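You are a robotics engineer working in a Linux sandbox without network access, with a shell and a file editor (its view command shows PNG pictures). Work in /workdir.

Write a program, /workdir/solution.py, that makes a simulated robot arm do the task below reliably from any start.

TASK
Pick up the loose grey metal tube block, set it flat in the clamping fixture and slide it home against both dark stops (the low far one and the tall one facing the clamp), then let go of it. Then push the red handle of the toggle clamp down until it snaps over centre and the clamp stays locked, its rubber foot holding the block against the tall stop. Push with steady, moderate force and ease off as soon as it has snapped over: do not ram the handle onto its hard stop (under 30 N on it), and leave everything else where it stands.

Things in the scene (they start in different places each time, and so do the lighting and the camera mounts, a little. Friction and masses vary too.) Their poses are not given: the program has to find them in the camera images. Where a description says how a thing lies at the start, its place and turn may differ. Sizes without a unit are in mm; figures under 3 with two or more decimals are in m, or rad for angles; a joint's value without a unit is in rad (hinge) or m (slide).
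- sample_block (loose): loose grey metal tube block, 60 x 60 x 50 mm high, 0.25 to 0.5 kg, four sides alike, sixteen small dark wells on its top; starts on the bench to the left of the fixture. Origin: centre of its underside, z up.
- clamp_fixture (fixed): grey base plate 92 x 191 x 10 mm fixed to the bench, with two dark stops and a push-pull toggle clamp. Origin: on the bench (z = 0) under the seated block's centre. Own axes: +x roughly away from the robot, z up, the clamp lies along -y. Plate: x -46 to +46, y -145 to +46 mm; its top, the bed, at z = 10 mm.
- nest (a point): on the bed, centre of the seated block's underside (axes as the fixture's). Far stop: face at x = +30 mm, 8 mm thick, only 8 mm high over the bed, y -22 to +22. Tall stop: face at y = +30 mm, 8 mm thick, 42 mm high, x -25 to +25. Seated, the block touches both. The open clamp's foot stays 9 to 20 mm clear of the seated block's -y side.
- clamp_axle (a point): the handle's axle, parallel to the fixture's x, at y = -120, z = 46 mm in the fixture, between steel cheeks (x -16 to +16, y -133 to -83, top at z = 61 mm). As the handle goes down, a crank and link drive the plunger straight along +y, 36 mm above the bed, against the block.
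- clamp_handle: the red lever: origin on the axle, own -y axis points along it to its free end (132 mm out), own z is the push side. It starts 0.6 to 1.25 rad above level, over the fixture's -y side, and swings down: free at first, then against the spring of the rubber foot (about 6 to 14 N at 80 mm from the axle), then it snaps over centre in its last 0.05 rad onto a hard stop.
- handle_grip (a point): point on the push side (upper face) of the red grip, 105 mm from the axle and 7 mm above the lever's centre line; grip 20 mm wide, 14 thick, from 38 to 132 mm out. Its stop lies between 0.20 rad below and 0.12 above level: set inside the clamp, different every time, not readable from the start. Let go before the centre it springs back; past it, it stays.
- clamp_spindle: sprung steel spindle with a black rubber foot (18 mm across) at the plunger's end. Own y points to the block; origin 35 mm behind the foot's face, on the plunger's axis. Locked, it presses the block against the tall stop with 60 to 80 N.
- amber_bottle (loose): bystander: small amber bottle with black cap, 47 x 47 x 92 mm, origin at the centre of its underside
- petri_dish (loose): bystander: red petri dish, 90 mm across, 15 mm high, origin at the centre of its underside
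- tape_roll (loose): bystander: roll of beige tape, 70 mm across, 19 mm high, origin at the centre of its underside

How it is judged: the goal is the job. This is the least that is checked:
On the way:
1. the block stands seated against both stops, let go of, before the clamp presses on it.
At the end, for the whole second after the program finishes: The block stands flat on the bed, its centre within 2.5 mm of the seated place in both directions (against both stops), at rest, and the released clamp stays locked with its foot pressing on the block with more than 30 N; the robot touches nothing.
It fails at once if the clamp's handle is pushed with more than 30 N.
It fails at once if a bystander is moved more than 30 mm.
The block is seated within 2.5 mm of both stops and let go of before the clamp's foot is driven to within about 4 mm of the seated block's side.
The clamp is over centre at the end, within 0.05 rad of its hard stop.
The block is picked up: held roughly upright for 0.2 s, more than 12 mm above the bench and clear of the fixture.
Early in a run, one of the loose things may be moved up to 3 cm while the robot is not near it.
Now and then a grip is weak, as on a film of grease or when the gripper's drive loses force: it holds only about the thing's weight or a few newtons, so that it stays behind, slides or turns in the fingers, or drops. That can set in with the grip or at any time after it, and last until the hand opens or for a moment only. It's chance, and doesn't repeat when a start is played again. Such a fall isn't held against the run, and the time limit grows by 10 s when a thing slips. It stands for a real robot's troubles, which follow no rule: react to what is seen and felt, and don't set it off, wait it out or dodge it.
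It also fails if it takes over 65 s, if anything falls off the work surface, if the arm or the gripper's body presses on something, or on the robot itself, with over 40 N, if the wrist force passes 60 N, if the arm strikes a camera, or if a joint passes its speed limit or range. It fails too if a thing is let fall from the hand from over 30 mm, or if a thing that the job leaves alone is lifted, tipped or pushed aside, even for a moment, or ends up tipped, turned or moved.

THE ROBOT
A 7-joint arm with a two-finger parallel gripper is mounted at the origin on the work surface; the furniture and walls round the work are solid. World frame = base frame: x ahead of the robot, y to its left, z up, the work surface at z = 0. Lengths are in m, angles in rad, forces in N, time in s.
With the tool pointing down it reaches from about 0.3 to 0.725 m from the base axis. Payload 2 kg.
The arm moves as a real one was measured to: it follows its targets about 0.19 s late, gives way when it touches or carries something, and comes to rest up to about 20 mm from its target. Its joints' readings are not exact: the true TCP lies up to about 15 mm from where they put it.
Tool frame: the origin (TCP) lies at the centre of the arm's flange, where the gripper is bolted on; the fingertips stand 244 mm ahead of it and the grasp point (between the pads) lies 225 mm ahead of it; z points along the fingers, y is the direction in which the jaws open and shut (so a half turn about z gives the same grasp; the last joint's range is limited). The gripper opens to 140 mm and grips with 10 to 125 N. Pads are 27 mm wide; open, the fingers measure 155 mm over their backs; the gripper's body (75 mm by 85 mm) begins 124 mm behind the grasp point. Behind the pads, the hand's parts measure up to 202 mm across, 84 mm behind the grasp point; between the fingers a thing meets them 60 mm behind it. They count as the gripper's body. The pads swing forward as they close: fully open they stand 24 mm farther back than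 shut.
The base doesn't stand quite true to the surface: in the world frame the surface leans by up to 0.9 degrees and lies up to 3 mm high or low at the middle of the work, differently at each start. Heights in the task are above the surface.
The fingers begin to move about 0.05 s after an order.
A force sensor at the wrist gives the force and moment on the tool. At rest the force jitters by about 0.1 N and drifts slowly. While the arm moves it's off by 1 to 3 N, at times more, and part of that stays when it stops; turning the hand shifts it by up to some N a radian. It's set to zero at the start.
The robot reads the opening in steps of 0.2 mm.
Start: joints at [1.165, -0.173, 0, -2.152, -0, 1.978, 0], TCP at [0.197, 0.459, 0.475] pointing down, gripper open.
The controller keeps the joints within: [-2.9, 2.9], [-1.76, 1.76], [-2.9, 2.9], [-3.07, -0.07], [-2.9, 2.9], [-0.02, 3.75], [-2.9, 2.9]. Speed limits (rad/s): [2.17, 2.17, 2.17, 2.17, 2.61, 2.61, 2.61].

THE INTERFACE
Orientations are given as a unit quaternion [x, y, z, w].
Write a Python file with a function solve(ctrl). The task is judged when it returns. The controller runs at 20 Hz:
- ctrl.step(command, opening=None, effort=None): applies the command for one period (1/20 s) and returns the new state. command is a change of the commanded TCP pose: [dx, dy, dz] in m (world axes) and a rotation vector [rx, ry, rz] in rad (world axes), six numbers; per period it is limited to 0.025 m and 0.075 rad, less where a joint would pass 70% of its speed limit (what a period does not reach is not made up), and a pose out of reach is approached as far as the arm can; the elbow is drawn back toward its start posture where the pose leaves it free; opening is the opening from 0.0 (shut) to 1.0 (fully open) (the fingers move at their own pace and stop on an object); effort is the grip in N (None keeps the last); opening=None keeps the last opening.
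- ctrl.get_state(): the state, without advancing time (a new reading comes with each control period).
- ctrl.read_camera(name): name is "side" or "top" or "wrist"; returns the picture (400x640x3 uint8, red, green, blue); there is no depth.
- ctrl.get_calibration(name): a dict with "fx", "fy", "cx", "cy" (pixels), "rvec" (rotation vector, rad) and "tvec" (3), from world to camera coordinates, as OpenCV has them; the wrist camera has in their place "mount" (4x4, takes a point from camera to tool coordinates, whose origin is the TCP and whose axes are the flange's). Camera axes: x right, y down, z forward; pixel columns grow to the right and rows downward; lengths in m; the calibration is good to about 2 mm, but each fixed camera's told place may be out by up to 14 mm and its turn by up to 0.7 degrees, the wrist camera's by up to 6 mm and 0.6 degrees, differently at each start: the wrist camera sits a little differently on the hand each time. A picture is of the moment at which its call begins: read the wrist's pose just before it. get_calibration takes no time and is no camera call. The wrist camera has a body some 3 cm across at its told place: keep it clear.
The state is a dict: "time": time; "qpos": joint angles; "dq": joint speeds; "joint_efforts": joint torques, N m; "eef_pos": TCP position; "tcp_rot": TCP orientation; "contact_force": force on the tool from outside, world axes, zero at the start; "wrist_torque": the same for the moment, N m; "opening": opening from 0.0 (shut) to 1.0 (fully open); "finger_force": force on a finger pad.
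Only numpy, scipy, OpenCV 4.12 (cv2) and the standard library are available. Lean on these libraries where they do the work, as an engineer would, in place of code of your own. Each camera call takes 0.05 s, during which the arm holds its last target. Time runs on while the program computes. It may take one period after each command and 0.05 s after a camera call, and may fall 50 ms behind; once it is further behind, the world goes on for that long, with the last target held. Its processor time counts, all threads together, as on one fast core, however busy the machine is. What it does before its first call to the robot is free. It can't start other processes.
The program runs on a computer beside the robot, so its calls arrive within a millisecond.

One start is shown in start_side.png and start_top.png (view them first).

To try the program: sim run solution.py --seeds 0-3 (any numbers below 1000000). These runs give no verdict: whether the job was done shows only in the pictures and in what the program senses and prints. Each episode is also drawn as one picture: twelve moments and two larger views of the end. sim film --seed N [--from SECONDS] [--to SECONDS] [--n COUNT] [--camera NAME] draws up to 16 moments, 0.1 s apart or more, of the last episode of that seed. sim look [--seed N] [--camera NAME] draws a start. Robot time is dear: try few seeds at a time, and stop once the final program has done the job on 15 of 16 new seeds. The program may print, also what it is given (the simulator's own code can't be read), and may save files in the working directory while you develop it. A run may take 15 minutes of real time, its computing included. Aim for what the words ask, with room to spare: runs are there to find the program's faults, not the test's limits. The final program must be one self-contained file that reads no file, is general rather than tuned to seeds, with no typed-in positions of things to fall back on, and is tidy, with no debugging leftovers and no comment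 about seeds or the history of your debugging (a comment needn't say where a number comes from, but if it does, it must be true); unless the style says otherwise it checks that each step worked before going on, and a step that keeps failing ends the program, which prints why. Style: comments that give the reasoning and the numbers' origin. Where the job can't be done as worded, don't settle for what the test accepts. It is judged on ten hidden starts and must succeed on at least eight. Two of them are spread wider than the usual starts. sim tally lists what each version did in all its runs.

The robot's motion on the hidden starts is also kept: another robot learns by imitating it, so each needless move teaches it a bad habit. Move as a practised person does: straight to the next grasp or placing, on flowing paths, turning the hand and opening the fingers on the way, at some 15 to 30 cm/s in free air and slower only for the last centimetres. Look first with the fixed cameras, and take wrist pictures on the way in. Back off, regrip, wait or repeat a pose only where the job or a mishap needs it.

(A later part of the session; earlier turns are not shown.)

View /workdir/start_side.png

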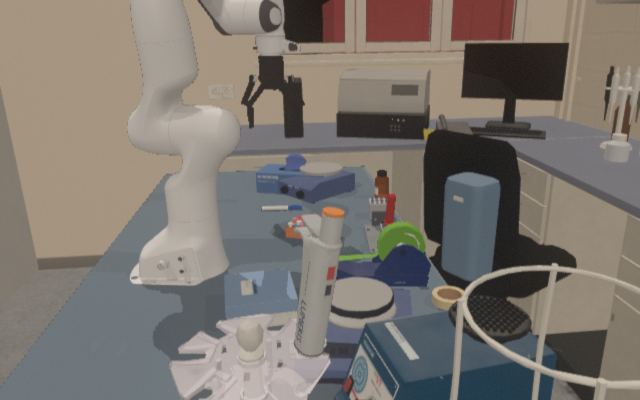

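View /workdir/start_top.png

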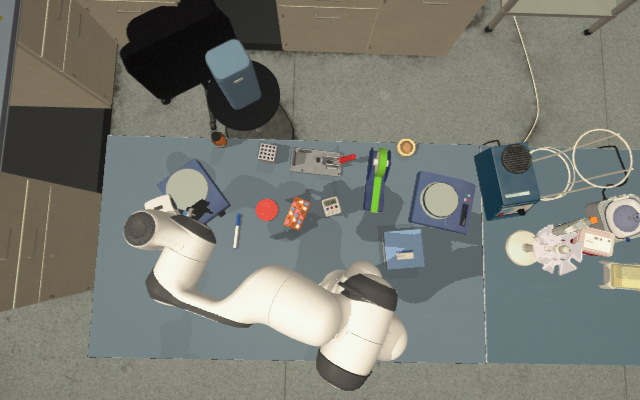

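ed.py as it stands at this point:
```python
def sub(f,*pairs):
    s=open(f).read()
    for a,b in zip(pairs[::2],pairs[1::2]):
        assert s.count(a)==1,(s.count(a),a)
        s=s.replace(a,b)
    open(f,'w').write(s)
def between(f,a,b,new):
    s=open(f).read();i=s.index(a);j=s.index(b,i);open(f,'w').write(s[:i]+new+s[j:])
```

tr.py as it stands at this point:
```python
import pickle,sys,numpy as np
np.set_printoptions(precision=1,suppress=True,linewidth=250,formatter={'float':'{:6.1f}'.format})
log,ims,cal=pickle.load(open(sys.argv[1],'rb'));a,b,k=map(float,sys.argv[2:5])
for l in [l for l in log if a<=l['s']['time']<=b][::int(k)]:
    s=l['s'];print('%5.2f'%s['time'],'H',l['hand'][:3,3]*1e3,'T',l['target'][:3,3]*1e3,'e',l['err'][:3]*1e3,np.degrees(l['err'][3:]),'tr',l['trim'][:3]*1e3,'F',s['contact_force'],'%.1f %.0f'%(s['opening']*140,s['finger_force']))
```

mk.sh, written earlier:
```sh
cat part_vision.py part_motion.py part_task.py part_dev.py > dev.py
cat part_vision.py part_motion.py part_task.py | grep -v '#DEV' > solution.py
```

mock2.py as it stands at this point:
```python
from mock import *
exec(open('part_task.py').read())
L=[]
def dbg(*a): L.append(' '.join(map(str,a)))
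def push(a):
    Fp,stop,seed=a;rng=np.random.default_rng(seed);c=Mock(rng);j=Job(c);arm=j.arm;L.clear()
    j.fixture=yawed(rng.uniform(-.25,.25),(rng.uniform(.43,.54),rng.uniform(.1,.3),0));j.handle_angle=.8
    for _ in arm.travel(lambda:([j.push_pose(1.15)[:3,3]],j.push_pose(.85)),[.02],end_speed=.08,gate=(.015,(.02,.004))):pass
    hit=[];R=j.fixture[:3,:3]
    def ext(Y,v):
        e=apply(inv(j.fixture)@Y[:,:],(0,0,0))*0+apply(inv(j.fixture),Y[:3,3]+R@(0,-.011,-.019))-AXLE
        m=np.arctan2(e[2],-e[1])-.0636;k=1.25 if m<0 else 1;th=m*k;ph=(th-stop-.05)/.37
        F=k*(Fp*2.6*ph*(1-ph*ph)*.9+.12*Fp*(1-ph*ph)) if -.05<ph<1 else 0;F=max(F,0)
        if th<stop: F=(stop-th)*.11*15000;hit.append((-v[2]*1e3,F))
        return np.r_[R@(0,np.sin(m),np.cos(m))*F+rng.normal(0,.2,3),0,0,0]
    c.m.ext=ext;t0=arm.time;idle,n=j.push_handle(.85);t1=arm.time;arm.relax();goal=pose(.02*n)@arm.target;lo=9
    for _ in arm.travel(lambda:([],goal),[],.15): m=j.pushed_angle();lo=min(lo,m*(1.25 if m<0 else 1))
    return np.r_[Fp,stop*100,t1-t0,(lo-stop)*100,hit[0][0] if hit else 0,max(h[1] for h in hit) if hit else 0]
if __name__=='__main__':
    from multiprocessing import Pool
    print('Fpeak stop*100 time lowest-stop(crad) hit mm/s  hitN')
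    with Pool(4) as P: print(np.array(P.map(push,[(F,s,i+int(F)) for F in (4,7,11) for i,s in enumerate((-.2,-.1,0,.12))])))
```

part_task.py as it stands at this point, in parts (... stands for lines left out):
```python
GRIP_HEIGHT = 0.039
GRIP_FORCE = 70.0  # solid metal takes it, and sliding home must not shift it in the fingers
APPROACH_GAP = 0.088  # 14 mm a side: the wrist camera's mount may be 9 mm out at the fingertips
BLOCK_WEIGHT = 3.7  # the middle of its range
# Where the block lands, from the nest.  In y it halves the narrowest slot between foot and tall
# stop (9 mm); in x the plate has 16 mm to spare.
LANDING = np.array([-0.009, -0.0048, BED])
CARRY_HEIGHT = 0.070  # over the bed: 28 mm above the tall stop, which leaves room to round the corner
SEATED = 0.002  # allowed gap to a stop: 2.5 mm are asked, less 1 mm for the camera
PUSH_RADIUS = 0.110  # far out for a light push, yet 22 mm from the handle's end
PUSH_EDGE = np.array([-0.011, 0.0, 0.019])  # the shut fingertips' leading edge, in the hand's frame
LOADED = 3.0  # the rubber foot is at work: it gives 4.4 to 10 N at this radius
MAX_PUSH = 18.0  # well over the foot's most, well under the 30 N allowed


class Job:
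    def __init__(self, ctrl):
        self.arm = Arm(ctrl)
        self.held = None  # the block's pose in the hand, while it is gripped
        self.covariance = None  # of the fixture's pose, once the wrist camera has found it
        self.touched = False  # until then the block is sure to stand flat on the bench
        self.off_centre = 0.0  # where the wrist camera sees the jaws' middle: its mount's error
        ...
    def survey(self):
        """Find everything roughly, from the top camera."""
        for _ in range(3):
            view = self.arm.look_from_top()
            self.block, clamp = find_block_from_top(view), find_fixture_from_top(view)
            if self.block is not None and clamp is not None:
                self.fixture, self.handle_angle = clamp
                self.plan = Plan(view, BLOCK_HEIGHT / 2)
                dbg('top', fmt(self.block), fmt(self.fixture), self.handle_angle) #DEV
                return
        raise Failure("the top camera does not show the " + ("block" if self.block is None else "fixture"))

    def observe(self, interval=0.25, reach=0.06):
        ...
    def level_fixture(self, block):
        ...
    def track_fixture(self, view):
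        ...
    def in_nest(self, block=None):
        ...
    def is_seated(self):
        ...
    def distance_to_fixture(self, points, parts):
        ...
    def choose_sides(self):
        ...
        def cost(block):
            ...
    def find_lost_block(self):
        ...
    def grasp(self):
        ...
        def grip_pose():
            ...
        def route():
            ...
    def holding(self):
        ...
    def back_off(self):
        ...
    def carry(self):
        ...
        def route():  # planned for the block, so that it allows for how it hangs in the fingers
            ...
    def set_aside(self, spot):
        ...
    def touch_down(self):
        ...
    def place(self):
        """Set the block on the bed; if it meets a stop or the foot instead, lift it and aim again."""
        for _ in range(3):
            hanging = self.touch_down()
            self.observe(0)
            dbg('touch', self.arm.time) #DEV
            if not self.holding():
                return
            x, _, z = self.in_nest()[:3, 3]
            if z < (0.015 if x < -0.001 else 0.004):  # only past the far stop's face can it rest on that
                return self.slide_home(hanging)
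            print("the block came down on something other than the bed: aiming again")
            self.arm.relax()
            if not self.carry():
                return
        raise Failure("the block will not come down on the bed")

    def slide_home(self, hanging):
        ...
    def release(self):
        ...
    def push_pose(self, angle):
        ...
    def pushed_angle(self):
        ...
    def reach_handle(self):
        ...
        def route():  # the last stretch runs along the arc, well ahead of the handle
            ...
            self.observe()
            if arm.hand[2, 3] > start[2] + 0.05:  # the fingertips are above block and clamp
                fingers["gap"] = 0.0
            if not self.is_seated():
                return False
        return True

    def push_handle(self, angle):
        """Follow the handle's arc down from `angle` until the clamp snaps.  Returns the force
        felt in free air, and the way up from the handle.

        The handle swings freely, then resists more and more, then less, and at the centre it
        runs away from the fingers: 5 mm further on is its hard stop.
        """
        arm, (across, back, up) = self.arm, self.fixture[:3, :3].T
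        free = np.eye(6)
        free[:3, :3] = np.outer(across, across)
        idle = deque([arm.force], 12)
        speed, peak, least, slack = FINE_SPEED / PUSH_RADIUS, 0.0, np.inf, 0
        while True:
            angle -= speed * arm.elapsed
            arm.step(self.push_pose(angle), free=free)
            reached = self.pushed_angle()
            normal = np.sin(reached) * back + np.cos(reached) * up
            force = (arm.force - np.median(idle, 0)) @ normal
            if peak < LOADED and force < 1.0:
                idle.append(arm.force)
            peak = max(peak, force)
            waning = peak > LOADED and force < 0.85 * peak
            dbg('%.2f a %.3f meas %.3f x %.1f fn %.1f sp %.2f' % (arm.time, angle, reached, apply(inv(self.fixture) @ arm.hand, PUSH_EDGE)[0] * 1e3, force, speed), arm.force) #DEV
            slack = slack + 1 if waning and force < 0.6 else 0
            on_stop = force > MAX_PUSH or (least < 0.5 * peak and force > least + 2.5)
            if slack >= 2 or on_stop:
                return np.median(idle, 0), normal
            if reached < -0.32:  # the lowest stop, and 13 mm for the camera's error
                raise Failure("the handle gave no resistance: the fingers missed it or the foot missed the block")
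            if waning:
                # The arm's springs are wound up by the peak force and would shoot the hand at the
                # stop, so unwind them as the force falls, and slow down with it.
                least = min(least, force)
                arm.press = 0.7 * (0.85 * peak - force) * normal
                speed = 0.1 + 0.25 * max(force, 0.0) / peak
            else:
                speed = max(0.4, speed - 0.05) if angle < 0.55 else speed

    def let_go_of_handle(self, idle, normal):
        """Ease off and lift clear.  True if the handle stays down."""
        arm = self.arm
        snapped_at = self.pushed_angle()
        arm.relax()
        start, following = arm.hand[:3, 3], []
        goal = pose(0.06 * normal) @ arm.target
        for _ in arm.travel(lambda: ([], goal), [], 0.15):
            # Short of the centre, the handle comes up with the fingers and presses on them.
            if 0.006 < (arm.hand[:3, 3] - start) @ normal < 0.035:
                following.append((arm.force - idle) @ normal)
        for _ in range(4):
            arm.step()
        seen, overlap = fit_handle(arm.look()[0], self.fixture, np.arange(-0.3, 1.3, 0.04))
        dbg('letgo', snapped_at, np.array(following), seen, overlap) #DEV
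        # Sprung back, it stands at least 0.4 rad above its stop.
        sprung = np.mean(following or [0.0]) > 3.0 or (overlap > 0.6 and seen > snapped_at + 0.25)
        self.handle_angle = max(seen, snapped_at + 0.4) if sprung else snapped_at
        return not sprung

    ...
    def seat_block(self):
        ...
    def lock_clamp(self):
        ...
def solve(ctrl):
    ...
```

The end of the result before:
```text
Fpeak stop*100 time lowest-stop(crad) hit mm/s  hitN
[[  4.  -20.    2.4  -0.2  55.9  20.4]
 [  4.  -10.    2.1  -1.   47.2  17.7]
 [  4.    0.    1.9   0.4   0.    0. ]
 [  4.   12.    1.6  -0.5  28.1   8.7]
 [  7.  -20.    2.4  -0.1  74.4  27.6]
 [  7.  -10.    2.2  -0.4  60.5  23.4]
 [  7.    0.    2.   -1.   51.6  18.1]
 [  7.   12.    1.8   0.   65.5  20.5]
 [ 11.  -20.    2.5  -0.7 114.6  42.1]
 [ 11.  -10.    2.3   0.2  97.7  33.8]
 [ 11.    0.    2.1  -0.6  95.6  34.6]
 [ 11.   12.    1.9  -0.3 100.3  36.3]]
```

```bash
cd /workdir; python3 - <<'E'
from ed import *
between('part_task.py',"            if waning:\n","    def let_go_of",'''            if waning:
                # The arm's springs are wound up by the peak force and would shoot the hand at the
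                # stop, so unwind them as the force falls.
                least = min(least, force)
                arm.press = PP['al'] * (peak - force) * normal
                speed = PP['v3'] + PP['v4'] * max(force, 0) / peak
            elif peak > LOADED:
                speed = PP['v2'] if loaded_at - reached > PP['d'] else PP['v1']
            else:
                loaded_at = reached
                speed = max(0.4, speed - 0.05) if angle < 0.55 else speed

''')
sub('part_task.py',"force < 0.85 * peak","force < peak - PP['w']","class Job:","PP = dict(al=1.0, v1=0.4, v2=0.2, v3=0.08, v4=0.0, d=0.06, w=0.7)\nclass Job:")
sub('mock2.py',"Fp,stop,seed=a;","Fp,stop,seed,G=a;PP.update({**PP0,**G});","def push(a):","PP0=dict(PP)\ndef push(a):")
between('mock2.py',"    print('Fpeak","\n","")
s=open('mock2.py').read();s=s[:s.index("    with Pool")]+'''    with Pool(4) as P:
        for G in eval(sys.argv[1]):
            r=np.array(P.map(push,[(F,s,i+int(F),G) for F in (4,7,11) for i,s in enumerate((-.2,-.1,0,.12))]));print(G,'t',r[:,2].mean().round(1),'short',r[:,3].max().round(1),'hit',r[:,4].round())
''';open('mock2.py','w').write(s)
E
python3 mock2.py "[{},dict(al=.7),dict(al=1.3),dict(v2=.15),dict(v2=.12,al=.7),dict(v3=.04),dict(v3=.12),dict(d=.0),dict(v1=.3,d=.04),dict(v3=.04,v4=.1),dict(v3=.05,v4=.1,al=1.3),dict(w=.4),dict(v1=.15,v2=.15,v3=.15,al=0)]"
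```

```text
{} t 3.3 short 4.5 hit [ 0.  0.  0.  0.  0.  0.  0.  0.  0. 23.  0.  0.]
{'al': 0.7} t 3.0 short 4.5 hit [ 0.  0.  0.  0. 20.  0.  0.  0. 31.  1.  0.  0.]
{'al': 1.3} t 3.7 short 4.7 hit [0. 0. 0. 0. 0. 0. 0. 0. 0. 0. 0. 0.]
{'v2': 0.15} t 3.6 short 4.6 hit [0. 0. 0. 0. 0. 0. 0. 0. 0. 0. 0. 0.]
{'v2': 0.12, 'al': 0.7} t 3.5 short 5.0 hit [ 0.  0.  0.  0. 17.  0.  0.  0. 49.  5.  0.  0.]
{'v3': 0.04} t 4.7 short 4.2 hit [0. 0. 0. 0. 0. 0. 0. 0. 0. 0. 0. 0.]
{'v3': 0.12} t 2.9 short 3.2 hit [ 0.  0.  0.  0.  0. 18.  0.  0.  0.  0.  0.  0.]
{'d': 0.0} t 3.6 short 4.1 hit [0. 0. 0. 0. 0. 0. 0. 0. 0. 0. 0. 0.]
{'v1': 0.3, 'd': 0.04} t 3.6 short 4.6 hit [0. 0. 0. 0. 0. 0. 0. 0. 0. 0. 0. 0.]
{'v3': 0.04, 'v4': 0.1} t 3.3 short 4.3 hit [ 0.  0.  0.  0.  0.  0.  0.  0. 13.  0.  0.  0.]
{'v3': 0.05, 'v4': 0.1, 'al': 1.3} t 3.4 short 4.0 hit [ 0.  0.  0.  0.  0.  0.  0.  0.  0. 21.  0.  0.]
{'w': 0.4} t 3.3 short 27.2 hit [0. 0. 0. 0. 0. 0. 0. 0. 0. 0. 0. 0.]
{'v1': 0.15, 'v2': 0.15, 'v3': 0.15, 'al': 0} t 3.2 short 1.3 hit [36. 26.  0.  0. 43. 37. 36. 46. 82. 67. 75. 71.]
```

```bash
cd /workdir; python3 - <<'E'
from ed import *
between('part_task.py',"    def push_handle(","    def let_go_of",'''    def push_handle(self, follow_through):
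        """Follow the handle's arc down until the clamp has snapped, and `follow_through` further.
        Returns the force felt in free air, and the way up from the handle.

        The handle swings freely, then resists more and more, then less, and at the centre it
        runs away from the fingers onto its hard stop, 5 mm further on.
        """
        arm, (across, back, up) = self.arm, self.fixture[:3, :3].T
        free = np.eye(6)
        free[:3, :3] = np.outer(across, across)
        angle, speed, idle = self.handle_angle + 0.05, FINE_SPEED / PUSH_RADIUS, [arm.force]
        peak = least = 0.0
        loaded_at = resisted_at = angle
        while True:
            angle -= speed * arm.elapsed
            arm.step(self.push_pose(angle), free=free)
            reached = self.pushed_angle()
            if reached > FREE_SWING:
                idle = idle[-5:] + [arm.force]
            normal = np.sin(reached) * back + np.cos(reached) * up
            force = (arm.force - np.mean(idle, 0)) @ normal
            if force > peak and reached <= FREE_SWING:
                peak = least = force
            least = min(least, force)
            if force > 0.8:  # the sensor's sway
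                resisted_at = reached
            dbg('%.2f a %.3f meas %.3f x %.1f fn %.1f sp %.2f' % (arm.time, angle, reached, apply(inv(self.fixture) @ arm.hand, PUSH_EDGE)[0] * 1e3, force, speed), arm.force) #DEV

            over_the_peak = peak > 3.0 and least < 0.5 * peak
            if force > MAX_PUSH or over_the_peak and (reached < resisted_at - follow_through
                                                      or force > least + 2.5):  # the stop itself
                return np.mean(idle, 0), normal
            if reached < -0.35:  # the lowest stop, and 16 mm for the camera's error
                raise Failure("the handle gave no resistance: the fingers missed it or the foot missed the block")

            # Speeds in rad/s, tuned on a model of the arm with the stiffest clamp.
            if peak < 2.0:
                loaded_at, speed = reached, max(0.4, speed - 0.05 * (angle < FREE_SWING))
            elif force > peak - 0.7:
                speed = 0.35 if loaded_at - reached < 0.08 else 0.2
            else:
                speed = 0.07 + 0.08 * max(force, 0.0) / peak
            # The arm's springs are wound up by the peak force and would shoot the hand at the
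            # stop, so unwind them as the force falls.
            arm.press = (peak - max(force, 0.0)) * normal * (peak >= 2.0)

''')
sub('part_task.py',"PP = dict(al=1.0, v1=0.4, v2=0.2, v3=0.08, v4=0.0, d=0.06, w=0.7)\n","",
"LOADED = 3.0  # the rubber foot is at work: it gives 4.4 to 10 N at this radius\nMAX_PUSH = 18.0  # well over the foot's most, well under the 30 N allowed\n",
"FREE_SWING = 0.6  # above this angle the foot is clear: it was felt from 0.43 over the stop\nMAX_PUSH = 16.0  # the foot resists with 4.4 to 10 N at this radius; 30 N are allowed\n",
"""        for _ in range(3):
            if self.let_go_of_handle(*self.push_handle(self.handle_angle + 0.05)):""",
"""        # A little follow-through makes up for the sensor's drift; a repeat feels for the stop.
        for follow_through in (0.015, 0.1, 0.1):
            if self.let_go_of_handle(*self.push_handle(follow_through)):""")
sub('mock2.py',"PP.update({**PP0,**G});","","PP0=dict(PP)\n","","j.push_handle(.85)","j.push_handle(.015)")
E
python3 mock2.py "[{},{}]"; sh mk.sh; sim run dev.py --seeds 2,11,16,25; cat > sm.sh <<'E'
for f in "$@"; do echo "== $f"; grep -E '^(top|sides|search|touch|letgo)' $f | cut -c1-200| tr '\n' ';'; echo; grep slide $f | sed -n '1p;$p'; grep -A400 slide $f | grep -v slide | grep ' B \[' | tail -5 | sed 's/B.*F \[[^]]*\] \[[^]]*\]//'; grep ' meas ' $f | awk '{print $1,$5,$7,$9}' | tail -14 | tr '\n' '|'; echo; done
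E
sh sm.sh d/run_[5-8]*.txt
```

```text
{} t 3.2 short 4.2 hit [0. 0. 0. 0. 0. 0. 0. 0. 0. 0. 0. 0.]
{} t 3.2 short 4.2 hit [0. 0. 0. 0. 0. 0. 0. 0. 0. 0. 0. 0.]
seed 2: ran (14.56 s, 0.26 s of it while the program computed)
  peaks (forces smoothed over 0.04 s; joint_speed as a share of its limit): {'wrist_N': 8.31, 'joint_speed': 0.53}
  printed:
    done: the block is seated and the clamp is locked
    d/run_7_7325 end 13.26
seed 11: ran (15.9 s, 0.4 s of it while the program computed)
  peaks (forces smoothed over 0.04 s; joint_speed as a share of its limit): {'wrist_N': 9.97, 'joint_speed': 0.47}
  printed:
    done: the block is seated and the clamp is locked
    d/run_8_2567 end 14.55
seed 16: ran (13.53 s, 0.23 s of it while the program computed)
  peaks (forces smoothed over 0.04 s; joint_speed as a share of its limit): {'wrist_N': 9.8, 'joint_speed': 0.37}
  printed:
    done: the block is seated and the clamp is locked
    d/run_6_9599 end 12.23
seed 25: ran (12.16 s, 0.31 s of it while the program computed)
  peaks (forces smoothed over 0.04 s; joint_speed as a share of its limit): {'wrist_N': 16.06, 'joint_speed': 0.56}
  printed:
    done: the block is seated and the clamp is locked
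    d/run_5_6371 end 10.80
seed 2 drawn, picture: /workdir/pics/film_11_2.png
seed 11 drawn, picture: /workdir/pics/film_11_11.png
seed 16 drawn, picture: /workdir/pics/film_11_16.png
seed 25 drawn, picture: /workdir/pics/film_11_25.png
4 run
== d/run_5_6371.txt
top [454. 256.   0.] [0. 0.] 20.0 [452.3 115.2  -0. ] [0. 0.] -6.0 1.2000000000000006;sides 26.0 [91.6 72.8];sides 115.99999999999999 [122.9  33.1];sides 154.0 [91.6 72.8];sides 64.00000000000001 [122.9  33.1];search 0.7524497199186579;touch 5.5;letgo 0.42223531640712947 [ 0.9 -0.9 -1.1 -1.4 -0.7] 0.5799999999999996 0.9388523047977423;
5.50 slide [7.9 5. ] [-0.5 -0.2] 1.8 [0. 0.] [False False]
6.15 slide [-0.4 -0.2] [3.9 4.7] 5.6 [5.2 5.6] [ True  True]
5.85  -6.5 83 0.89 * rel [-5.9 -0.3  0.9] [-0.3 -0. ] 0.2
6.35  -6.5 97 0.86 * rel [-0.2 -0.2  0.7] [0.1 0.4] -0.0
6.60  -6.5 102 0.88 * rel [ 0.1 -0.   0.6] [-0.2  0.2] -0.1
6.85  -6.5 114 0.89 * rel [-0.2 -0.2  0.4] [0.1 0.5] -0.0
7.10  -6.6 146 0.86 * rel [-0.2  0.4 -0.6] [0.1 0.3] -0.0
9.10 0.497 -4.2 2.0|9.15 0.480 -4.2 2.9|9.20 0.466 -4.2 3.6|9.25 0.453 -4.2 4.3|9.30 0.442 -4.2 4.2|9.35 0.433 -4.1 7.7|9.40 0.431 -3.9 9.1|9.45 0.431 -3.9 8.9|9.50 0.430 -3.9 10.1|9.55 0.429 -3.9 10.6|9.60 0.427 -3.9 12.3|9.65 0.426 -3.8 13.7|9.70 0.426 -3.8 10.0|9.75 0.422 -3.3 16.4|
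== d/run_6_9599.txt
top [494. 244.   0.] [ 0. -0.] -25.0 [433.9 141.2  -0. ] [0. 0.] -6.0 1.0000000000000004;sides 18.999999999999996 [138.   73.6];sides 70.99999999999999 [106.1   8.9];sides 161.0 [138.   73.6];sides 109.00000000000001 [106.1   8.9];search 0.6926847205232189;touch 5.3833;letgo -0.025603583686401823 [-1.9 -2.  -1.8 -1.4 -0.9] 0.17999999999999977 0.847808105872622;
5.38 slide [8.3 4.7] [ 0.8 -0.2] 4.7 [0. 0.] [False False]
6.03 slide [0.3 0.4] [3.9 4.5] 4.1 [5.2 5.6] [ True  True]
5.73  -7.3 72 0.78 * rel [-7.  -0.6  4.8] [-0.1  0.2] 0.2
6.23  -7.3 87 0.86 * rel [-0.3 -0.8  4.4] [0.2 0.2] -0.1
6.48  -7.2 80 0.88 * rel [-0.4 -0.8  4.5] [0.3 0.2] -0.1
6.73  -7.2 117 0.74 * rel [-0.4 -0.9  4.5] [0.4 0.1] -0.1
6.98  -7.3 138 0.72 * rel [-0.1 -0.   4.6] [0.2 0.4] -0.2
10.53 0.052 -1.6 3.1|10.58 0.045 -1.6 2.9|10.63 0.039 -1.6 2.9|10.68 0.033 -1.5 2.9|10.73 0.028 -1.5 3.0|10.78 0.023 -1.5 3.1|10.83 0.018 -1.5 3.0|10.88 0.013 -1.5 3.2|10.93 0.006 -1.4 2.6|10.98 -0.001 -1.1 2.1|11.03 -0.008 -0.5 1.2|11.08 -0.016 0.3 0.3|11.13 -0.022 1.3 -0.1|11.18 -0.026 2.3 -0.5|
== d/run_7_7325.txt
top [516. 354.   0.] [0. 0.] 20.0 [495.3 134.2  -0. ] [0. 0.] -12.0 0.9750000000000005;sides 32.0 [ 55.2 142.3];sides 122.0 [ 32.5 114.5];sides 148.0 [ 55.2 142.3];sides 58.00000000000002 [ 32.5 114.5];search 0.5710005642295958;touch 5.7583;letgo 0.03954640963539084 [-1.2 -1.3 -0.3  0.3  0.4] 0.5399999999999996 0.5284671532846715;
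5.76 slide [12.4  5.2] [-0.7  0.2] 1.4 [0. 0.] [False False]
6.46 slide [0.1 0.5] [7.2 3. ] 7.3 [6.  4.8] [ True  True]
6.11  -13.5 82 0.79 * rel [-11.3  -0.5   1.5] [ 0.2 -0.1] 0.3
6.66  -13.3 98 0.82 * rel [-0.1 -0.7  2.5] [-0.5  0.1] -0.3
6.91  -13.3 97 0.88 * rel [ 0.1 -0.7  2.5] [-0.6  0.1] -0.4
7.16  -13.2 117 0.74 * rel [ 0.3 -0.5  3.4] [-0.5  0.2] -0.5
7.41  -13.2 137 0.57 * rel [0.3 0.5 1.8] [-0.  -0.1] -0.5
11.56 0.060 2.4 1.1|11.61 0.057 2.4 0.8|11.66 0.054 2.6 0.7|11.71 0.052 2.9 0.6|11.76 0.050 3.3 0.6|11.81 0.049 3.6 0.6|11.86 0.048 3.6 0.5|11.91 0.048 3.5 0.4|11.96 0.048 3.5 0.5|12.01 0.048 3.5 0.7|12.06 0.047 3.5 0.4|12.11 0.046 3.4 0.2|12.16 0.043 3.2 0.2|12.21 0.040 3.0 -0.1|
== d/run_8_2567.txt
top [342. 288.   0.] [ 0. -0.] -10.0 [463.2 322.3  -0. ] [0. 0.] -12.0 0.9500000000000005;sides 2.0 [ 0. 25.];sides 91.99999999999999 [46.  77.1];sides 178.00000000000003 [ 0. 25.];sides 88.00000000000001 [46.  77.1];search 0.5190785585753026;touch 7.75;letgo 0.07431367846725619 [-1.7 -1.5 -1.3 -0.4  0.3] 0.1399999999999998 0.9220398593200468;
7.75 slide [7.5 5.3] [-0.3  0.2] 3.6 [0. 0.] [False False]
8.30 slide [0.3 0.7] [2.8 4. ] 4.7 [4.  4.8] [ True  True]
8.10  -14.5 81 0.86 * rel [-2.9 -1.2  3. ] [-0.1 -0.3] 0.2
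8.50  -14.5 97 0.90 * rel [-0.1 -1.1  2.5] [0.4 0.6] -0.1
8.75  -14.5 96 0.89 * rel [-0.2 -1.   2.4] [0.5 0.5] -0.1
9.00  -14.5 115 0.88 * rel [-0.4 -0.9  2.8] [0.6 0.8] -0.1
9.25  -14.6 137 0.77 * rel [-0.  -0.9  2.7] [0.2 0.4] -0.2
12.85 0.125 2.1 2.0|12.90 0.122 2.2 2.0|12.95 0.120 2.3 1.8|13.00 0.117 2.5 1.9|13.05 0.114 2.8 1.8|13.10 0.111 3.0 2.1|13.15 0.107 3.2 1.9|13.20 0.102 3.4 1.5|13.25 0.096 3.5 1.5|13.30 0.090 3.6 1.2|13.35 0.085 3.7 0.6|13.40 0.080 3.8 0.4|13.45 0.076 3.9 0.5|13.50 0.074 4.0 0.6|
```

View /workdir/pics/film_11_25.png

```bash
cd /workdir; python3 - <<'E'
import pickle,glob,cv2,numpy as np
o=[]
for k in (5,6,7,8):
    log,ims,cal=pickle.load(open(glob.glob(f'd/run_{k}_*.pkl')[0],'rb'))
    o.append(np.hstack([cv2.resize(ims[0][2][115:215,220:380],(640,400),interpolation=cv2.INTER_CUBIC),ims[-2][2],ims[-1][2]]))
cv2.imwrite('a.png',np.vstack(o)[...,::-1])
E
grep meas d/run_5_*.txt | tail -32; python3 tr.py d/run_8_*.pkl 0 8 3
```

View /workdir/a.png

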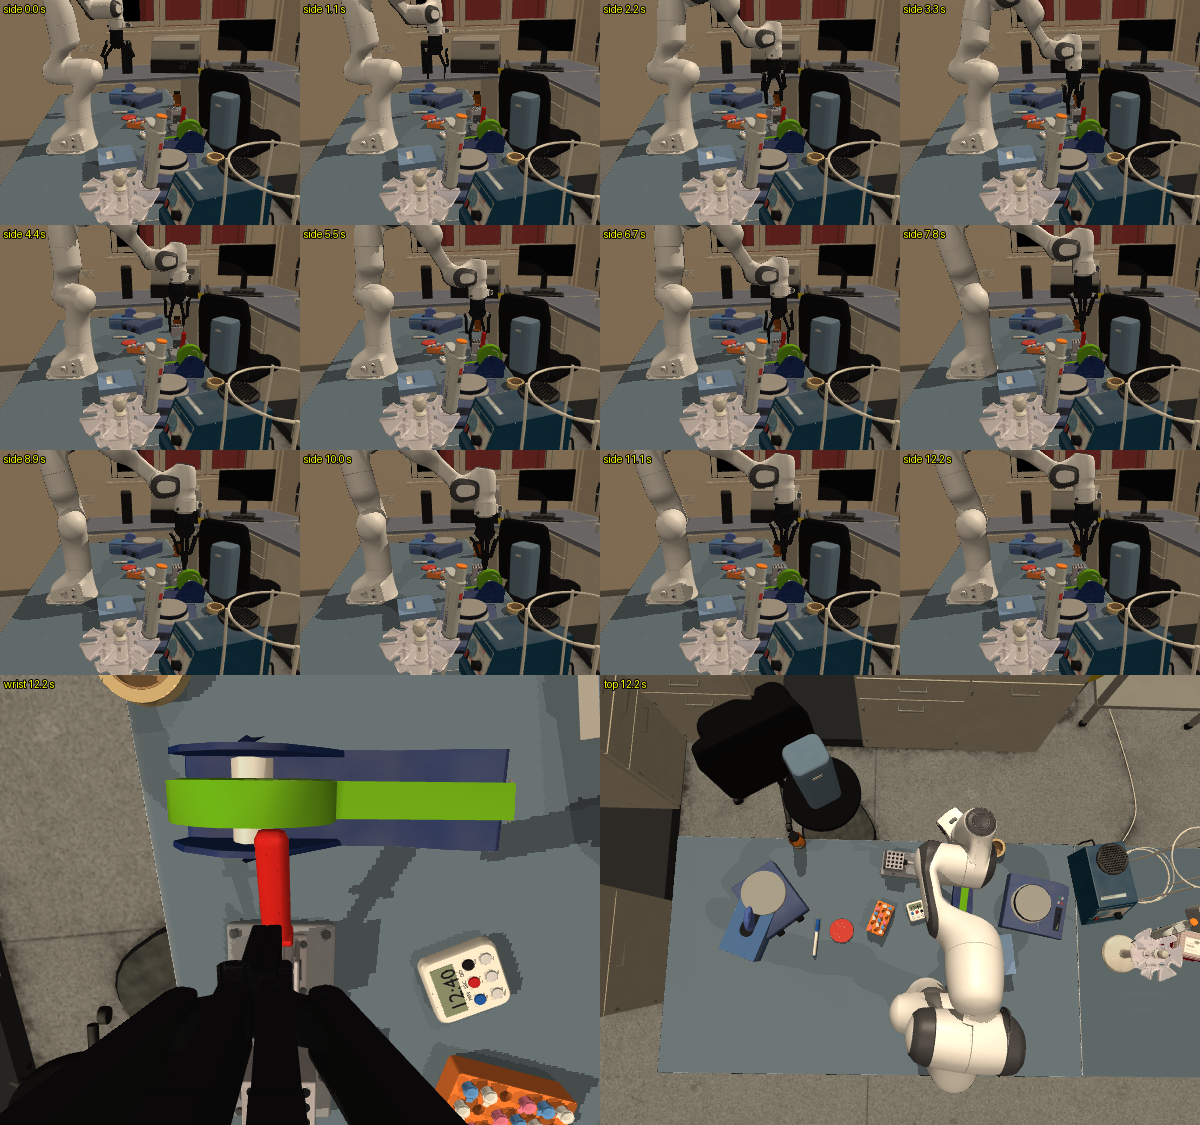

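```text
8.20 a 0.959 meas 1.107 x -3.9 fn -1.0 sp 0.73 [-0.5 -0.9  0.8]
8.25 a 0.923 meas 1.075 x -4.0 fn 0.5 sp 0.73 [0.2 1.  0.5]
8.30 a 0.886 meas 1.043 x -4.0 fn 0.7 sp 0.73 [0.8 1.3 0.4]
8.35 a 0.850 meas 1.011 x -4.0 fn 0.2 sp 0.73 [-0.4  0.8  0.5]
8.40 a 0.814 meas 0.977 x -4.0 fn 0.4 sp 0.73 [-0.3  1.1  0.5]
8.45 a 0.777 meas 0.942 x -4.0 fn 0.6 sp 0.73 [-0.4  1.1  1.1]
8.50 a 0.741 meas 0.905 x -4.0 fn -0.0 sp 0.73 [-0.4  1.2  0.4]
8.55 a 0.705 meas 0.867 x -4.1 fn -0.1 sp 0.73 [-0.4  1.1  0.4]
8.60 a 0.668 meas 0.829 x -4.1 fn -0.1 sp 0.73 [-0.6  1.2  0.3]
8.65 a 0.632 meas 0.791 x -4.1 fn 0.1 sp 0.73 [-0.3  1.1  0.8]
8.70 a 0.595 meas 0.752 x -4.1 fn -0.1 sp 0.73 [-0.2  0.6  0.9]
8.75 a 0.562 meas 0.714 x -4.2 fn 0.2 sp 0.68 [-0.1  1.2  0.7]
8.80 a 0.530 meas 0.676 x -4.2 fn -0.3 sp 0.63 [-0.4  0.9  0.3]
8.85 a 0.501 meas 0.640 x -4.3 fn -0.4 sp 0.58 [0.4 0.8 0.1]
8.90 a 0.475 meas 0.607 x -4.3 fn -0.2 sp 0.53 [0.  0.1 0.9]
8.95 a 0.451 meas 0.576 x -4.2 fn 0.4 sp 0.48 [0.3 0.3 1.4]
9.00 a 0.430 meas 0.546 x -4.3 fn 0.3 sp 0.43 [-0.1  0.9  0.9]
9.05 a 0.410 meas 0.519 x -4.2 fn 1.4 sp 0.40 [-0.6  1.   2.1]
9.10 a 0.390 meas 0.497 x -4.2 fn 2.0 sp 0.40 [-0.3  1.5  2.5]
9.15 a 0.370 meas 0.480 x -4.2 fn 2.9 sp 0.40 [-0.5  2.7  2.9]
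9.20 a 0.352 meas 0.466 x -4.2 fn 3.6 sp 0.35 [-0.7  2.4  3.9]
9.25 a 0.335 meas 0.453 x -4.2 fn 4.3 sp 0.35 [-1.2  3.3  4.2]
9.30 a 0.317 meas 0.442 x -4.2 fn 4.2 sp 0.35 [-1.   2.9  4.3]
9.35 a 0.300 meas 0.433 x -4.1 fn 7.7 sp 0.35 [-1.9  3.5  7.9]
9.40 a 0.282 meas 0.431 x -3.9 fn 9.1 sp 0.35 [-2.9  3.   9.7]
9.45 a 0.265 meas 0.431 x -3.9 fn 8.9 sp 0.35 [-3.1  3.1  9.5]
9.50 a 0.247 meas 0.430 x -3.9 fn 10.1 sp 0.35 [-3.2  3.7 10.5]
9.55 a 0.230 meas 0.429 x -3.9 fn 10.6 sp 0.35 [-3.5  4.7 10.7]
9.60 a 0.212 meas 0.427 x -3.9 fn 12.3 sp 0.35 [-4.   4.8 12.5]
9.65 a 0.195 meas 0.426 x -3.8 fn 13.7 sp 0.35 [-4.4  5.2 13.8]
9.70 a 0.177 meas 0.426 x -3.8 fn 10.0 sp 0.35 [-2.4  6.1  9.2]
9.75 a 0.171 meas 0.422 x -3.3 fn 16.4 sp 0.13 [-4.5  6.7 16.2]
 0.45 H [ 197.1  458.9  248.2] T [ 200.8  454.6  246.2] e [   0.0   -0.0    0.0] [   0.0   -0.0   -0.0] tr [   4.5   -2.7   -1.0] F [   0.2   -0.1    0.0] 140.0 0
 0.65 H [ 200.8  455.6  244.5] T [ 217.5  438.8  238.4] e [   0.7   -1.6    1.4] [   0.1   -0.1    0.2] tr [   5.5   -2.1   -0.3] F [  -1.1    1.3    0.1] 92.6 0
 0.85 H [ 219.1  442.2  234.3] T [ 234.5  423.3  230.5] e [  -1.1   -3.8    3.9] [   0.1   -0.4    0.0] tr [   4.8   -3.2    0.9] F [   0.3   -0.3    0.6] 88.0 0
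 1.05 H [ 237.9  425.4  226.9] T [ 251.2  407.9  222.7] e [  -2.5   -2.9    3.1] [   0.1   -0.4   -0.4] tr [   3.8   -3.4    1.3] F [   0.1   -0.2   -0.0] 88.0 0
 1.20 H [ 249.3  413.7  222.5] T [ 263.7  396.3  216.9] e [  -1.9   -2.1    2.1] [   0.0   -0.3   -0.4] tr [   3.6   -3.2    1.1] F [   0.1    0.3    0.3] 88.0 0
 1.40 H [ 264.8  398.0  214.9] T [ 280.3  380.9  209.4] e [  -0.9   -1.9    1.9] [   0.0   -0.2   -0.8] tr [   3.7   -3.4    1.1] F [  -0.4   -0.3   -0.1] 88.0 0
 1.60 H [ 282.1  381.8  206.8] T [ 297.6  365.4  201.6] e [  -1.3   -1.4    2.3] [   0.1   -0.2   -0.9] tr [   3.9   -3.8    1.3] F [  -1.3    0.1    0.5] 88.0 0
 1.80 H [ 300.0  365.9  199.1] T [ 315.2  349.8  193.7] e [  -1.5   -1.3    2.1] [   0.1   -0.1   -0.7] tr [   3.4   -3.9    1.6] F [  -0.1   -0.7    0.3] 88.0 0
 1.95 H [ 312.2  354.3  193.6] T [ 328.6  338.2  187.2] e [  -1.2   -0.9    1.9] [   0.0   -0.1   -0.7] tr [   2.9   -3.7    1.5] F [  -0.8    0.4    0.1] 88.0 0
 2.15 H [ 328.7  337.5  186.5] T [ 344.7  323.5  176.8] e [  -0.1    0.6    0.6] [  -0.1   -0.1   -0.7] tr [   4.9   -1.5   -2.8] F [  -0.3    0.5   -0.0] 88.0 0
 2.35 H [ 344.3  322.1  176.6] T [ 359.2  310.5  161.3] e [   0.7    1.0   -0.4] [  -0.1    0.0   -0.6] tr [   5.3   -1.6   -3.3] F [  -0.2    0.2    0.2] 88.0 0
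 2.55 H [ 359.2  310.3  160.0] T [ 370.0  300.8  141.4] e [   0.4   -0.1    0.0] [  -0.1    0.0   -0.4] tr [   4.7   -1.6   -2.9] F [  -0.2   -0.0    0.6] 88.0 0
 2.70 H [ 367.1  302.8  145.4] T [ 375.3  296.0  124.2] e [   0.4    0.2    0.7] [  -0.1   -0.0   -0.2] tr [   4.1   -1.2   -2.5] F [  -0.3    0.6    0.9] 88.0 0
 2.90 H [ 374.5  295.6  122.7] T [ 378.7  292.4   91.3] e [   0.7    0.4    0.1] [  -0.1    0.0   -0.0] tr [   1.7    2.1   -2.0] F [  -0.3    0.7    1.9] 88.0 0
 3.10 H [ 377.0  292.4   91.9] T [ 378.3  292.4   68.3] e [   1.5    0.2   -0.9] [   0.1    0.2    0.4] tr [   1.9    2.9   -1.2] F [  -0.5   -0.2    0.2] 88.0 0
 3.30 H [ 377.4  292.3   66.9] T [ 377.7  292.7   52.4] e [   0.9    0.1    0.9] [   0.2    0.2    0.3] tr [   2.0    1.6   -2.2] F [  -0.8    0.5   -0.8] 88.0 0
 3.45 H [ 377.3  291.9   54.5] T [ 377.2  292.9   41.3] e [   0.6    0.6    1.5] [   0.2    0.1    0.3] tr [   2.1    2.2   -1.3] F [  -0.0    0.7    0.6] 88.0 0
 3.65 H [ 377.4  291.8   42.1] T [ 376.6  293.1   38.5] e [  -0.3    1.1    0.3] [   0.2    0.2    0.3] tr [   2.4    3.5   -0.8] F [  -0.5    0.7    0.2] 88.0 0
 3.85 H [ 377.2  292.8   37.8] T [ 376.4  293.2   38.0] e [  -0.6    0.4    0.8] [   0.3    0.1    0.3] tr [  -1.6    0.6    2.9] F [   0.1    0.7   -0.0] 88.0 0
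 4.00 H [ 376.6  292.8   37.4] T [ 376.4  293.2   38.0] e [  -0.2    0.4    0.6] [   0.3    0.0    0.3] tr [  -2.1    0.1    3.0] F [  -0.3    0.7    0.2] 78.0 0
 4.20 H [ 376.3  292.6   38.4] T [ 376.4  293.2   44.0] e [   0.1    0.6   -0.4] [   0.2   -0.0    0.3] tr [  -1.4    0.4   12.0] F [  -0.5    1.1   -3.2] 57.7 74
 4.35 H [ 376.1  292.7   39.8] T [ 376.4  293.2   62.0] e [   0.3    0.5    2.2] [   0.1    0.0    0.3] tr [   3.1    0.1   13.8] F [  -0.3    0.3   -4.4] 57.7 74
 4.55 H [ 377.1  294.5   57.0] T [ 378.5  293.7   88.5] e [  -0.4   -1.3    6.5] [   0.1   -0.1    0.0] tr [   1.9   -3.2   11.5] F [  -1.0    0.7   -4.6] 57.7 74
 4.75 H [ 380.0  295.5   85.4] T [ 382.7  294.8   99.1] e [  -1.2   -1.7    2.9] [  -0.3   -0.0    0.6] tr [   2.9   -2.9   14.0] F [  -0.3    1.4   -3.1] 57.7 74
 4.95 H [ 382.9  295.7  101.2] T [ 389.4  296.5  108.1] e [   0.3   -0.8   -1.6] [  -0.5    0.2    0.5] tr [   3.4   -0.6    8.2] F [  -0.3   -0.0   -3.3] 57.7 74
 5.10 H [ 385.4  296.9  105.9] T [ 396.2  298.2  113.1] e [   2.4   -0.8    0.1] [  -0.4    0.2    0.4] tr [   4.6   -0.4    7.6] F [  -1.7    0.2   -3.3] 57.7 74
 5.30 H [ 393.0  298.8  112.8] T [ 406.3  301.4  117.3] e [   3.3   -0.5    0.2] [  -0.4    0.2    0.7] tr [   4.3    0.4    8.2] F [  -1.3    0.1   -3.4] 57.7 74
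 5.50 H [ 404.2  301.2  118.2] T [ 417.0  305.3  121.4] e [   2.4    0.3   -0.9] [  -0.4    0.3    0.9] tr [   3.0    2.6    8.1] F [  -0.1    0.1   -3.4] 57.7 74
 5.70 H [ 415.1  304.8  121.6] T [ 427.9  309.0  122.3] e [   2.6    0.7   -0.3] [  -0.3    0.3    1.1] tr [   3.4    1.5    7.7] F [  -0.8   -0.8   -3.4] 57.7 74
 5.85 H [ 423.4  307.3  122.6] T [ 436.0  311.6  121.9] e [   1.9    0.9   -0.3] [  -0.2    0.3    0.8] tr [   3.9    1.3    8.2] F [  -0.4   -0.8   -3.0] 57.2 79
 6.05 H [ 434.3  309.5  122.2] T [ 446.4  315.4  124.8] e [   1.8    2.1    0.1] [  -0.3    0.2    0.9] tr [   4.9   -0.0    8.3] F [  -0.3   -1.2   -3.9] 57.2 79
 6.25 H [ 443.0  314.4  124.9] T [ 456.2  319.0  126.0] e [   3.7    1.1   -0.1] [  -0.6    0.1    0.8] tr [   5.9   -0.7    8.5] F [  -0.1   -0.2   -3.5] 57.2 79
 6.45 H [ 453.9  319.6  125.9] T [ 465.9  322.2  124.7] e [   2.9   -0.4   -0.1] [  -0.5    0.1    0.4] tr [   6.4   -2.3    8.2] F [  -0.4    0.0   -3.1] 57.2 79
 6.60 H [ 461.5  321.2  124.8] T [ 472.7  324.2  121.1] e [   2.2    0.3    0.4] [  -0.4    0.0    0.3] tr [   6.3   -2.1    8.4] F [  -0.3    0.4   -3.0] 57.2 79
 6.80 H [ 470.9  322.6  120.5] T [ 481.8  326.8  109.0] e [   1.7    1.5    0.4] [  -0.3   -0.0    0.3] tr [  10.9    3.0    5.1] F [   0.0   -0.2   -3.4] 57.2 79
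 7.00 H [ 478.5  324.6  108.6] T [ 484.4  327.4   89.8] e [   3.1    2.2   -0.7] [  -0.1   -0.1    0.1] tr [   9.1    4.5    6.9] F [   0.3    0.0   -2.6] 57.2 79
 7.20 H [ 482.4  326.9   89.1] T [ 484.5  327.4   73.4] e [   2.0    0.4   -0.1] [  -0.0   -0.1   -0.1] tr [   9.2    4.6    6.3] F [   0.1    0.0   -3.4] 57.2 80
 7.35 H [ 484.3  327.8   76.2] T [ 484.7  327.4   61.2] e [   0.3   -0.4    1.0] [   0.0   -0.1   -0.2] tr [   6.8    3.3    6.2] F [   0.2    0.0   -3.9] 57.2 79
 7.55 H [ 486.2  327.9   61.2] T [ 484.8  328.0   53.0] e [  -1.5   -0.4    0.3] [   0.1   -0.1   -0.2] tr [   5.5    3.6    8.5] F [  -0.2   -0.4   -3.1] 57.2 80
 7.70 H [ 485.8  328.4   54.0] T [ 484.8  328.0   49.2] e [  -1.1   -0.6   -0.1] [   0.1   -0.1   -0.3] tr [   5.0    3.4    6.4] F [  -1.0    0.0   10.3] 57.2 81
 7.90 H [ 486.2  329.1   54.2] T [ 490.7  331.2   54.2] e [   0.3    0.0   -0.0] [  -0.0    0.0   -0.1] tr [   7.6    4.2    1.3] F [  -1.4   -0.9    1.3] 57.2 80
```

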